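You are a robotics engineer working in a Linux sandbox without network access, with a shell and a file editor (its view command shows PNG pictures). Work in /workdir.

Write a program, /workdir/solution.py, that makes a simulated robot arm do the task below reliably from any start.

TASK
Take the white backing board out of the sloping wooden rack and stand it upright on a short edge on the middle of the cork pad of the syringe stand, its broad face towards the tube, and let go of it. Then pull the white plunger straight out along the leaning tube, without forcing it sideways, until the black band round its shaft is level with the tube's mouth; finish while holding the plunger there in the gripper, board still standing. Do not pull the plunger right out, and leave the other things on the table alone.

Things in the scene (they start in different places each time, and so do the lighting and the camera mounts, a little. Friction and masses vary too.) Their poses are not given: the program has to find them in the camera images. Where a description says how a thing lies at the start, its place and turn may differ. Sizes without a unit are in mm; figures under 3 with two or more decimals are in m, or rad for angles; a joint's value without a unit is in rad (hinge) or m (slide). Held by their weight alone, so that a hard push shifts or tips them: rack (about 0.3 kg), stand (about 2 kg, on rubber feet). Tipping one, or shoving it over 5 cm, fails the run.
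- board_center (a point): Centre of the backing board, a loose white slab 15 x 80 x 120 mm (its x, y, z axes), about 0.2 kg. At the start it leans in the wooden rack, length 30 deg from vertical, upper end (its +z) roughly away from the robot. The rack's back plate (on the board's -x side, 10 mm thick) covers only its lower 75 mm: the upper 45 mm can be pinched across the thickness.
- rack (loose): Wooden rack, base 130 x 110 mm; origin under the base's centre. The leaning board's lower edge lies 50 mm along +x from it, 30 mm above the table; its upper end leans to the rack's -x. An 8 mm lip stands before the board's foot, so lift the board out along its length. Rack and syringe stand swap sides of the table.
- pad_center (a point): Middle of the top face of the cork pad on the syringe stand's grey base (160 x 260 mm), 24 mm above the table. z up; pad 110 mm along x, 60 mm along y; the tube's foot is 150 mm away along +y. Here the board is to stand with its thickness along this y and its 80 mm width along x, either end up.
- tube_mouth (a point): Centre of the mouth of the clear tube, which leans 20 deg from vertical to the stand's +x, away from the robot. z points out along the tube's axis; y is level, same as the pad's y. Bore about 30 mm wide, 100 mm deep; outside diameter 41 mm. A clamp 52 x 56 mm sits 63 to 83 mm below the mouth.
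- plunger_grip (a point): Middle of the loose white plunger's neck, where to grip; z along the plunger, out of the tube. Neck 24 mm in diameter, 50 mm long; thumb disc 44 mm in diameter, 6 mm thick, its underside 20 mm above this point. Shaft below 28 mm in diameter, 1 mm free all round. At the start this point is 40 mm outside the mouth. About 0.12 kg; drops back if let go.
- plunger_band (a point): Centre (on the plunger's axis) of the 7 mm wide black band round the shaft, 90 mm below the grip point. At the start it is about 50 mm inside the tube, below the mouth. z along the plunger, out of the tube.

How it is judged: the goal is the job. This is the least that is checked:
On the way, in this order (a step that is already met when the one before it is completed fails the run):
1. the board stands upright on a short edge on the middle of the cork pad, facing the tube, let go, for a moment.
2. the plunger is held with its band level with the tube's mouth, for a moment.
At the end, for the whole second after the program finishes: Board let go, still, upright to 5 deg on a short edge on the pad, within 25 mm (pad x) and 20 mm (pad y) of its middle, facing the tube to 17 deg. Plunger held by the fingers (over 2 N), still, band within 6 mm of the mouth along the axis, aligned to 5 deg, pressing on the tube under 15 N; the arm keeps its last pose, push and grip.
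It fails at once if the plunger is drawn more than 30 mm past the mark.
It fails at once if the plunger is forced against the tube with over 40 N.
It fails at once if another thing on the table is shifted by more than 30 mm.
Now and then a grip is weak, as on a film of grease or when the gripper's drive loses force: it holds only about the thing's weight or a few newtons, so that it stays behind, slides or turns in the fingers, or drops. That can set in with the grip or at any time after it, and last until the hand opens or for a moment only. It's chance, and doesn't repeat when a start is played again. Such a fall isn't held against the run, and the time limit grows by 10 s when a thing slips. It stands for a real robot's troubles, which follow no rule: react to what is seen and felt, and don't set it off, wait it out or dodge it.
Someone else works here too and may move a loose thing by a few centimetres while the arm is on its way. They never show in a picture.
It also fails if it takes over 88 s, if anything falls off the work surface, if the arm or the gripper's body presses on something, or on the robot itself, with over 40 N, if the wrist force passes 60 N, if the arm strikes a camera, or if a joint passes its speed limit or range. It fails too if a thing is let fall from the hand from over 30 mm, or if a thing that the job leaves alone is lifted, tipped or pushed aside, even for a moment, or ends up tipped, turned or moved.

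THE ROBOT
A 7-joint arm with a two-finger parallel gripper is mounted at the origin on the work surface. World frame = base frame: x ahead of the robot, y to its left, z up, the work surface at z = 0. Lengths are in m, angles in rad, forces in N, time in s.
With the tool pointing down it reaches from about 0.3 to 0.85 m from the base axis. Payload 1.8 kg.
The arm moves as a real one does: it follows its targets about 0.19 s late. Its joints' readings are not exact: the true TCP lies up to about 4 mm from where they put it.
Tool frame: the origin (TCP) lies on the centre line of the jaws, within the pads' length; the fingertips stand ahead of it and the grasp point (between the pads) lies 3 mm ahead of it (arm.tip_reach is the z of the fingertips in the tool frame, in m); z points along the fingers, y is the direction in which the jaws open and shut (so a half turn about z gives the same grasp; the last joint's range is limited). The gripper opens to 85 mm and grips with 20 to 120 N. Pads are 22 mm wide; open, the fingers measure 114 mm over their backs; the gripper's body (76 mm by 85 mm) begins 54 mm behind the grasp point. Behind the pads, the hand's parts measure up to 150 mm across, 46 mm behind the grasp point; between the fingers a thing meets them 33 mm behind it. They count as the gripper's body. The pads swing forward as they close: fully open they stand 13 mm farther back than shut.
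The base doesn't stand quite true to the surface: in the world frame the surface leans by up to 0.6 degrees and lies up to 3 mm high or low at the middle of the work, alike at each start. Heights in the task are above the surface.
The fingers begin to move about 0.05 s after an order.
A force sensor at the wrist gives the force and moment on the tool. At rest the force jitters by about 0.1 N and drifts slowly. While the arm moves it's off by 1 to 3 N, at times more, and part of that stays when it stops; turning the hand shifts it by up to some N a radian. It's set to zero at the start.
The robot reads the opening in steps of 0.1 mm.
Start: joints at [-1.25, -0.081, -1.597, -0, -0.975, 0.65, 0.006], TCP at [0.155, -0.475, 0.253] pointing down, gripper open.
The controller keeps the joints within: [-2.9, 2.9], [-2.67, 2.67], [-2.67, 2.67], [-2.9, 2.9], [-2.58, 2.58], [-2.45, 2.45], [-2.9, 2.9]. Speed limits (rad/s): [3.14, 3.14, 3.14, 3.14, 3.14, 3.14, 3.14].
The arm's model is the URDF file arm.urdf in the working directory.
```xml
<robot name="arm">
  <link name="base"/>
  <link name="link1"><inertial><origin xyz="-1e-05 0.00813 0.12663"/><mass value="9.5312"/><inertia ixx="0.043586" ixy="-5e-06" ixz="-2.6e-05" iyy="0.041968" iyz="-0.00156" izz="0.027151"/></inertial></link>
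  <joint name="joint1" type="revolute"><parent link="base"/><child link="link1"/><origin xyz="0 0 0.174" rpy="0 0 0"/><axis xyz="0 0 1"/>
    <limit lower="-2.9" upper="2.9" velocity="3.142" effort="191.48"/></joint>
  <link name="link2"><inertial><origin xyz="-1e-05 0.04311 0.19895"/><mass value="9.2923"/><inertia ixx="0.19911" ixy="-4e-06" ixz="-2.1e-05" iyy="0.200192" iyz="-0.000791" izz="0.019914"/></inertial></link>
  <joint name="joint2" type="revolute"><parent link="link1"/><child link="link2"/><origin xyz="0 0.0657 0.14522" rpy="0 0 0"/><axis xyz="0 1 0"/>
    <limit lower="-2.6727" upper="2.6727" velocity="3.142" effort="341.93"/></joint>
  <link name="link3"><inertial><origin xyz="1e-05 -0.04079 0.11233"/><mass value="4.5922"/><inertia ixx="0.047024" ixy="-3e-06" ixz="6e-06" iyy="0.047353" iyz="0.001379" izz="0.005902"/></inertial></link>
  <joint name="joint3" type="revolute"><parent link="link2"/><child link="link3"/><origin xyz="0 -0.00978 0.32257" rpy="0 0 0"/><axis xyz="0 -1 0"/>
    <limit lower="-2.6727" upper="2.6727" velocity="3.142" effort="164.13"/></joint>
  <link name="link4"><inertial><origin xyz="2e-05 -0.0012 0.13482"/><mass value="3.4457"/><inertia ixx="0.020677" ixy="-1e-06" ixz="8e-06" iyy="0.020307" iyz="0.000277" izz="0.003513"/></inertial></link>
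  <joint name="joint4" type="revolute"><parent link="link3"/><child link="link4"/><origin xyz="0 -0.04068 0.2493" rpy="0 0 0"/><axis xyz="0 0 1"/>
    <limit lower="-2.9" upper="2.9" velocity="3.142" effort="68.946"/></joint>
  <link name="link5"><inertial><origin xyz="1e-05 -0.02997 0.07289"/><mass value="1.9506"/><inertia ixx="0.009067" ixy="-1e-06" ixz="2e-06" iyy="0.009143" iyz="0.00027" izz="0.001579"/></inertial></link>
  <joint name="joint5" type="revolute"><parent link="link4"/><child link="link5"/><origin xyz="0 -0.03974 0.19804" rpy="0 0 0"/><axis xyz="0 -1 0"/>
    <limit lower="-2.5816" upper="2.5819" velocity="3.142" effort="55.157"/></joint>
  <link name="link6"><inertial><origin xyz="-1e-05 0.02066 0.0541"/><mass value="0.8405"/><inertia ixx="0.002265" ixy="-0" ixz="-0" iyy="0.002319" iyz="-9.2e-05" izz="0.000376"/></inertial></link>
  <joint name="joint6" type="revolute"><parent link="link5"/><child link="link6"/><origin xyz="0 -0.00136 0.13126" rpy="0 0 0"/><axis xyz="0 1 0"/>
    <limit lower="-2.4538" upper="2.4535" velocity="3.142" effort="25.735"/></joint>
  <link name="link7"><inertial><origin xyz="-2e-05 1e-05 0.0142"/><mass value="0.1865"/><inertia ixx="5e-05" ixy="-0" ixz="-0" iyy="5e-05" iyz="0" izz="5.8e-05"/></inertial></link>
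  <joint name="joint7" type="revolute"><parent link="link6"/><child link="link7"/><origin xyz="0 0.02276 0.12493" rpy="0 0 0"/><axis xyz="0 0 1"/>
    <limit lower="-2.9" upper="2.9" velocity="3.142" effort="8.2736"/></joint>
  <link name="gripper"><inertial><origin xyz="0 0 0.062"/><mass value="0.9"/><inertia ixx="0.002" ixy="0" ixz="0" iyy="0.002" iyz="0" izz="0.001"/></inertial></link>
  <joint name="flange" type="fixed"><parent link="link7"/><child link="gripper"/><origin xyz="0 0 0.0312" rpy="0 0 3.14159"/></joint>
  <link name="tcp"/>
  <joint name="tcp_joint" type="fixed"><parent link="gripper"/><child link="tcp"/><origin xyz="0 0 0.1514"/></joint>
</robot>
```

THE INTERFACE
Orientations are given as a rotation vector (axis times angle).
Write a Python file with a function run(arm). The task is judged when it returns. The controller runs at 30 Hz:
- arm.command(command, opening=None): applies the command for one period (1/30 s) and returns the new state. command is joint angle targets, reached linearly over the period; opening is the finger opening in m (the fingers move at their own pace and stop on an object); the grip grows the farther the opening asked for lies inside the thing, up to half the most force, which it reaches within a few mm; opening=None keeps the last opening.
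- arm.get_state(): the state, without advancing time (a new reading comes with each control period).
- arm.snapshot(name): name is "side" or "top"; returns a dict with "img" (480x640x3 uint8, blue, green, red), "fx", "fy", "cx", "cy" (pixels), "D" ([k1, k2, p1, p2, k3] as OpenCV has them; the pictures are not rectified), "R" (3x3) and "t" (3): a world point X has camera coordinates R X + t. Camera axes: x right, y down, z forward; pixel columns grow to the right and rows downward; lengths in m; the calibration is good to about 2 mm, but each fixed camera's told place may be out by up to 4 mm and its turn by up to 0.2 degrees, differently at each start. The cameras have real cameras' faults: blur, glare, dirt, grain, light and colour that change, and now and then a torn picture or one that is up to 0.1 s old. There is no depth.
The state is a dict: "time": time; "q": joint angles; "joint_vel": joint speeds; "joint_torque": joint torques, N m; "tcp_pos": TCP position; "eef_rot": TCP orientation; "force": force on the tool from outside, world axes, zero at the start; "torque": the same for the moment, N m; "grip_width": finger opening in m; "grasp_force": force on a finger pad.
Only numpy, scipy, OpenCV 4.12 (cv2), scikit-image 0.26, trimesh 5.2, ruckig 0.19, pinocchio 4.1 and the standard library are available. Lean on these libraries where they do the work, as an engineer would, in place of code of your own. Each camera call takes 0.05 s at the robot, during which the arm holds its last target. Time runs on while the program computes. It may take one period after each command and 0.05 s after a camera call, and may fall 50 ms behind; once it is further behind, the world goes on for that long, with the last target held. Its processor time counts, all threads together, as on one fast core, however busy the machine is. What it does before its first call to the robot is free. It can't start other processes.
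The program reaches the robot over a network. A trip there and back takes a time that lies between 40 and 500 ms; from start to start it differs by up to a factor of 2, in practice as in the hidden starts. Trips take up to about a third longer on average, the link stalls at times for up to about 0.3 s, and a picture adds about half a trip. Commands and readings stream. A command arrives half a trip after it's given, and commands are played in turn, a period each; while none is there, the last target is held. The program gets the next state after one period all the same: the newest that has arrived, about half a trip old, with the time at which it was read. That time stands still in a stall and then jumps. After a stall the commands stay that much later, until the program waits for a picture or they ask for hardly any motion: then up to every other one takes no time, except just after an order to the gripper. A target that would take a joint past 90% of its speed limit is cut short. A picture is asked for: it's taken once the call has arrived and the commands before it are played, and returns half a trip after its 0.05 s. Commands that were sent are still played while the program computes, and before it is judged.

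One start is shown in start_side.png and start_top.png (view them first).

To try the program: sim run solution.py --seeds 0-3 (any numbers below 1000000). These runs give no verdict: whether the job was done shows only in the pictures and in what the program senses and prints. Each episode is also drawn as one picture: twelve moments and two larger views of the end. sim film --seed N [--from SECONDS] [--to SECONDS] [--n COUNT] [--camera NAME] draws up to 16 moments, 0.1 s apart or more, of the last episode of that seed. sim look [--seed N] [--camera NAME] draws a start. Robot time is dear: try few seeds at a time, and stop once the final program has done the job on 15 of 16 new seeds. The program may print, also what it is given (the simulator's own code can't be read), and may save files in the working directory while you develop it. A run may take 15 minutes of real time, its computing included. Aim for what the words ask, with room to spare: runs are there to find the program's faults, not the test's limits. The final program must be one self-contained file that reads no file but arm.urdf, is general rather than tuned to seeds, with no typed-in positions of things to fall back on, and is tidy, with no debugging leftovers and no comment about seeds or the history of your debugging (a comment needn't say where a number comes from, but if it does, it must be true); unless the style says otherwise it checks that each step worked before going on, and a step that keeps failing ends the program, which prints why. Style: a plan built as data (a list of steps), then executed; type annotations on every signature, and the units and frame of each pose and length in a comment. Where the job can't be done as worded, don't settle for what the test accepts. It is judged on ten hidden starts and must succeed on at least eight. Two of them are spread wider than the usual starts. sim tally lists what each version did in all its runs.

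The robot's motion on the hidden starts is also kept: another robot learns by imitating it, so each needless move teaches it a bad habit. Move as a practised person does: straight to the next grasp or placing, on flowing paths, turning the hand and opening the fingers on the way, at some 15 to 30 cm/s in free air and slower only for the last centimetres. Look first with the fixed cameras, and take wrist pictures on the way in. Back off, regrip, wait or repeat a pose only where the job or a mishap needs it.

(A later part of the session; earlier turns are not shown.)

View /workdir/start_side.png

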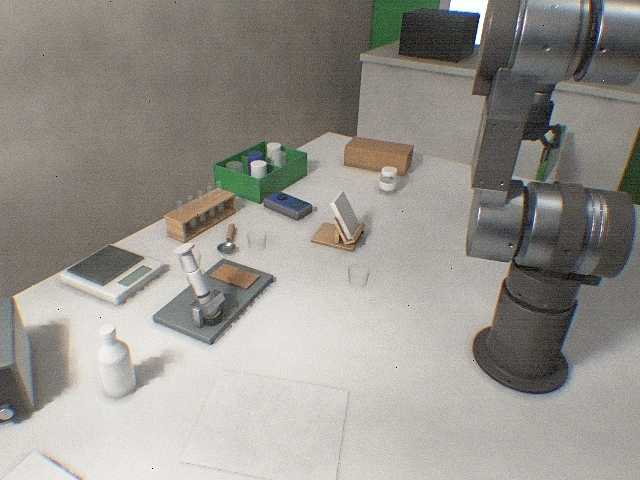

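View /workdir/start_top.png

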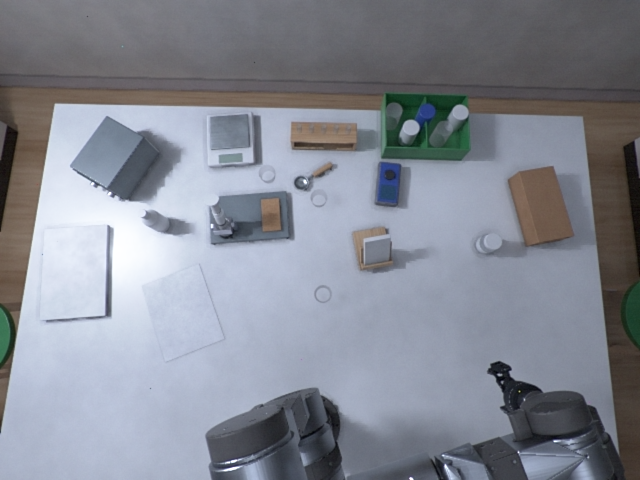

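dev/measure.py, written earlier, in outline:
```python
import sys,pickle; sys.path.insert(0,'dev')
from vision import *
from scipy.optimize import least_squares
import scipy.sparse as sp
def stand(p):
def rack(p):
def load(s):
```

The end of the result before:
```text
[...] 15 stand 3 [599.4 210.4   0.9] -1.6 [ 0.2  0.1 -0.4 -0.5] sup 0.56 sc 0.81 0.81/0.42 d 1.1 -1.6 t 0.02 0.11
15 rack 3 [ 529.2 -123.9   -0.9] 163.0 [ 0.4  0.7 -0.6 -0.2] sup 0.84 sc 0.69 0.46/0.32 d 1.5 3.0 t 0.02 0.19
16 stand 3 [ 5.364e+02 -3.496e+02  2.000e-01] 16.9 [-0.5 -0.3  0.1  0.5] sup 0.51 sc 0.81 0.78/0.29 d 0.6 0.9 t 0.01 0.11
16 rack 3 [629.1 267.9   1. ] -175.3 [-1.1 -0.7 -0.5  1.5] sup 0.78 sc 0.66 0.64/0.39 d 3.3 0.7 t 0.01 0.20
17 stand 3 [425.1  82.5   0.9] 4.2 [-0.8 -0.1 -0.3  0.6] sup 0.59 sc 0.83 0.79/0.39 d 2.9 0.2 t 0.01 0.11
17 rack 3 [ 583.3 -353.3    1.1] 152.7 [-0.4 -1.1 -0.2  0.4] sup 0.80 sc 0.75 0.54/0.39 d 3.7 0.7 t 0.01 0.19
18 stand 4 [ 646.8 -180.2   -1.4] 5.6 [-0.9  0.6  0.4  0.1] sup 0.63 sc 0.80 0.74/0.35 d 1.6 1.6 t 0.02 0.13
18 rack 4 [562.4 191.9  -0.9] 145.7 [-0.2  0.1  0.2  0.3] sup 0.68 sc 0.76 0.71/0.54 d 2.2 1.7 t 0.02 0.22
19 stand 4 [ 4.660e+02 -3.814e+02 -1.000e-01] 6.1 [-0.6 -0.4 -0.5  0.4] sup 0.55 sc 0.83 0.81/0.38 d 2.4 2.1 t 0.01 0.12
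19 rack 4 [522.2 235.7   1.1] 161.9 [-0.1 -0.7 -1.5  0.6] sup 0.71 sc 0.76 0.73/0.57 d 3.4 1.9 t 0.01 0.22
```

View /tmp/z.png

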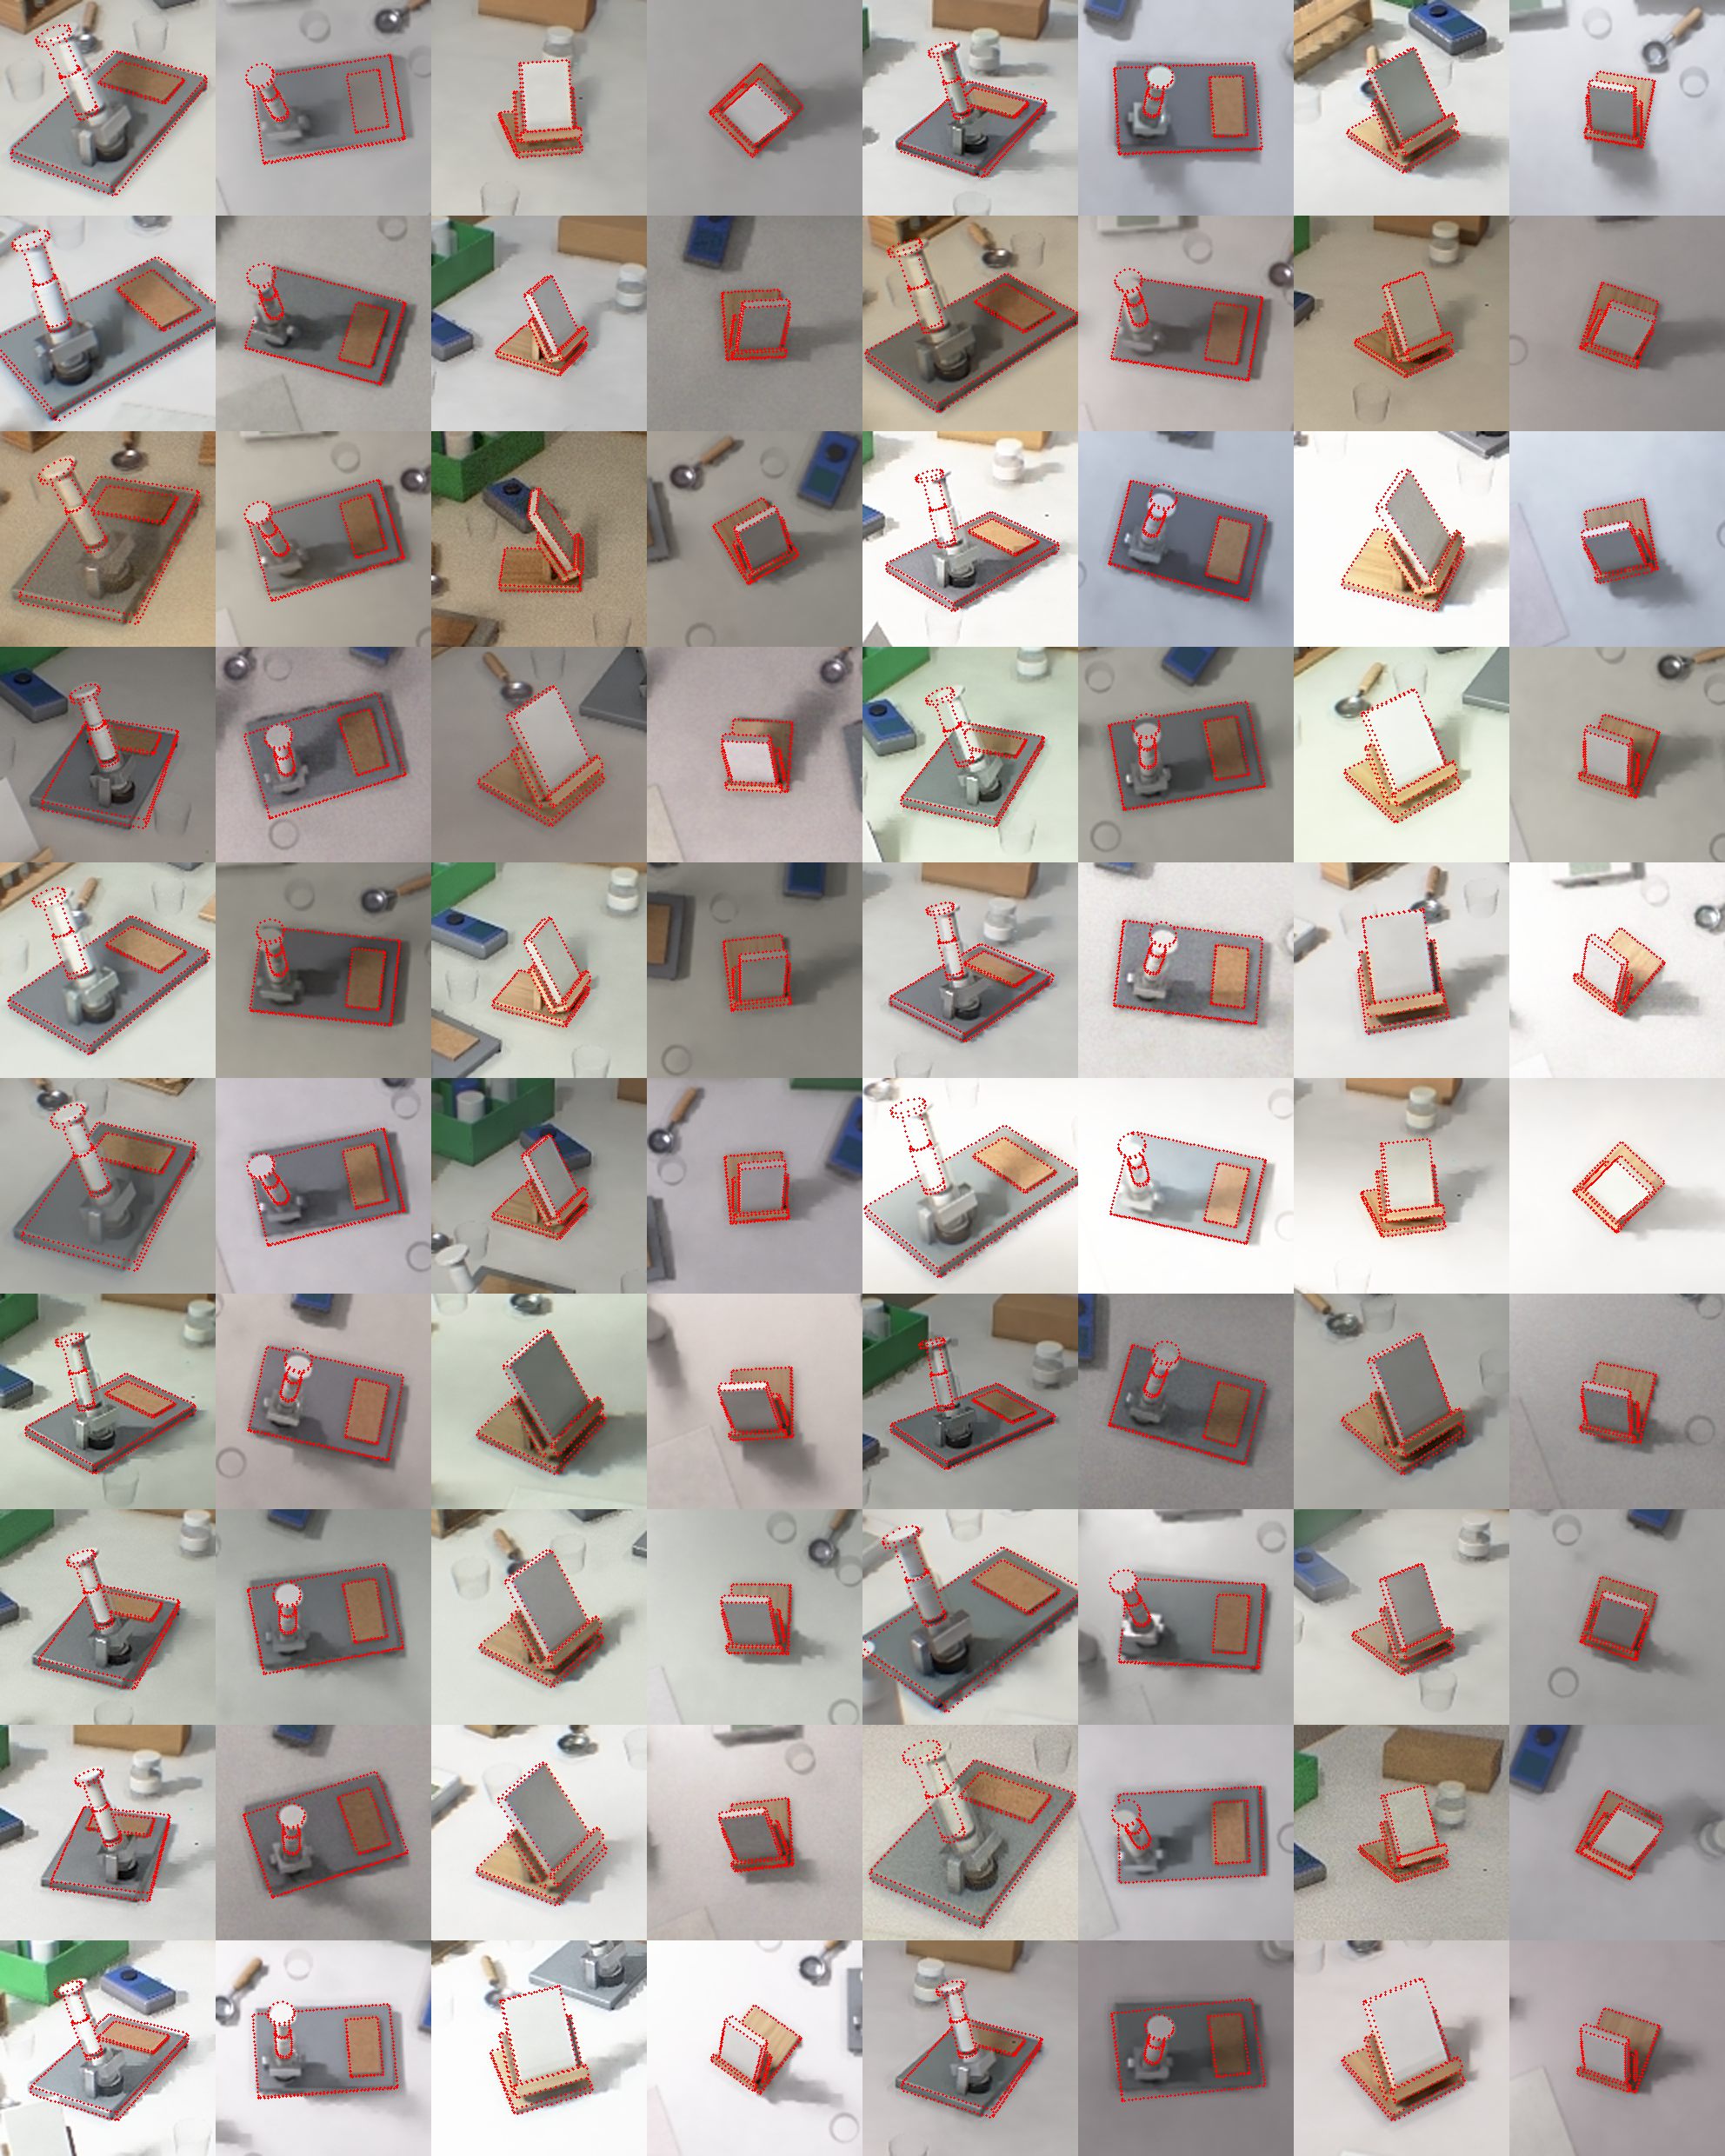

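```bash
cd /workdir; cat > dev/m2.py <<'E'
import sys; sys.path.insert(0,'dev')
from measure import *
np.set_printoptions(suppress=True,linewidth=200,precision=1)
out=pickle.load(open('/tmp/poses.pkl','rb'))
def only(m,keep):
    return Model([Solid(s.pose,s.outline,s.height,s.tone if i in keep else '~'+s.tone.lstrip('~'),s.smooth) for i,s in enumerate(m.solids)])
m=stand(S0); base,pad,pl=only(m,[0]),only(m,[1]),only(m,[2,3,4,5]); T=[];A=[]
for s in range(20):
    V=load(s); P,sh=out[s,'stand']
    Pb,sh,sup=fit(base,P,[.01,.01,.003,1e-6,1e-6,.1],V,np.zeros((2,2)),1.3,(6,6,5,4,3,3,2,2,1.5))
    Pp,_,s1=fit(pad,Pb,[.01,.01,.01,1e-6,1e-6,.05],V,sh,1e-4,(4,4,3,3,2,2,1.5))
    Pl,_,s2=fit(pl,Pb,[.02,.02,.02,1e-6,1e-6,1e-6],V,sh,1e-4,(6,5,4,3,3,2,2,1.5))
    a=np.r_[np.degrees(yaw_of(Pb)),np.degrees(yaw_of(Pb)-yaw_of(P)),Pb[2,3]*1000,(np.linalg.inv(Pb)@Pp)[:3,3]*1000,np.degrees(yaw_of(Pp)-yaw_of(Pb)),(np.linalg.inv(Pb)@Pl)[:3,3]*1000,sup*100,s1*100,s2*100];A.append(a);print(s,a)
    if s in (6,19,16,10,8,1): T.append(cv2.hconcat([draw(v,m,Pb,4,60,h) for v,h in zip(V,sh)]))
print(np.median(A,0))
cv2.imwrite('/tmp/z.png',cv2.vconcat([cv2.hconcat(T[i:i+2]) for i in range(0,6,2)]))
E
python dev/m2.py
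```

View /tmp/z.png

```text
0 [  7.7  -2.2  -3.1   0.5   0.7   1.9   0.2 -18.   -0.8   8.7  77.2  55.9  72.9]
1 [ -3.3  -4.1  -1.5   2.3   1.2   2.9   0.6   3.3  -6.  -10.2  86.4  87.2  46.6]
2 [-15.6  -1.5   0.1   3.2  -1.7  -1.5   0.6  -4.2  -0.6  -4.3  86.7  82.8  42.5]
3 [ -7.9  -0.1  -0.3   2.9  -1.   -0.1   0.6 -15.1  -1.3   6.5  86.1  80.5  78.8]
4 [ 14.7  -4.3  -2.6  -2.   -0.5   0.2  -0.4 -11.4  -0.7   8.6  68.2  64.7  65.3]
5 [-16.   -0.3  -5.3  -0.3   3.4   6.1   0.4 -17.5   1.6   9.1  89.3  94.   72.7]
6 [12.6 -5.8 -0.7 -2.4 -1.5  3.2  0.7 -1.9 -2.8 -2.5 86.7 76.6 40.9]
7 [11.1  0.  -1.8 -3.8  4.9  6.8  0.1  0.8  0.2 -5.1 93.4 82.5 33. ]
8 [ -4.6  -0.2  -1.    1.3  -1.3   1.    0.2 -15.9  -1.9   6.7  87.   87.6  79.1]
9 [ -9.8  -0.9  -5.8   0.4   5.4   7.2   0.3 -15.3   3.3   7.   84.4  79.3  73. ]
10 [ 11.5  -4.5  -2.1   2.7  -2.    1.    0.3 -11.5  -1.6   7.8  76.3  74.4  65.1]
11 [-12.8  -0.1  -0.9   1.3  -1.5   0.2   0.4  -6.8  -2.9  -2.6  88.8  85.6  40.6]
12 [-13.   -1.1  -4.3  -1.4  -0.7   2.7  -0.5   4.7  -4.9  -3.2  84.2  93.3  42.1]
13 [-17.3  -0.1  -1.4  -1.8  -2.7   0.7   0.4 -14.6  -3.3   5.9  82.3  81.1  85. ]
14 [  7.5  -4.6  -2.3   0.    0.6   4.6   0.3 -17.   -0.5   8.3  75.3  86.6  87.2]
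15 [ -5.6  -3.9  -2.    1.9  -0.4   1.8   0.4 -15.6  -1.6   6.2  78.7  83.5  72.5]
16 [12.1 -4.8 -1.6 -0.9 -2.4 -1.1 -0.2 -5.5 -5.7  4.4 76.2 76.6 43.8]
17 [ 3.6 -0.6  1.1  1.5 -8.8 -5.4  0.1 -4.4 -7.7 -5.1 90.7 67.2 32.9]
18 [  2.4  -3.1  -3.6   2.1   2.3   3.4   0.2 -17.8   0.5   9.6  84.7  87.2  81.3]
19 [  1.5  -4.6  -0.9   0.7   6.7   6.6  -0.4 -16.7   3.6   9.7  84.5  76.6  70.7]
[ -0.9  -1.8  -1.7   0.6  -0.6   1.8   0.3 -13.   -1.5   6.3  84.6  81.8  68. ]
```

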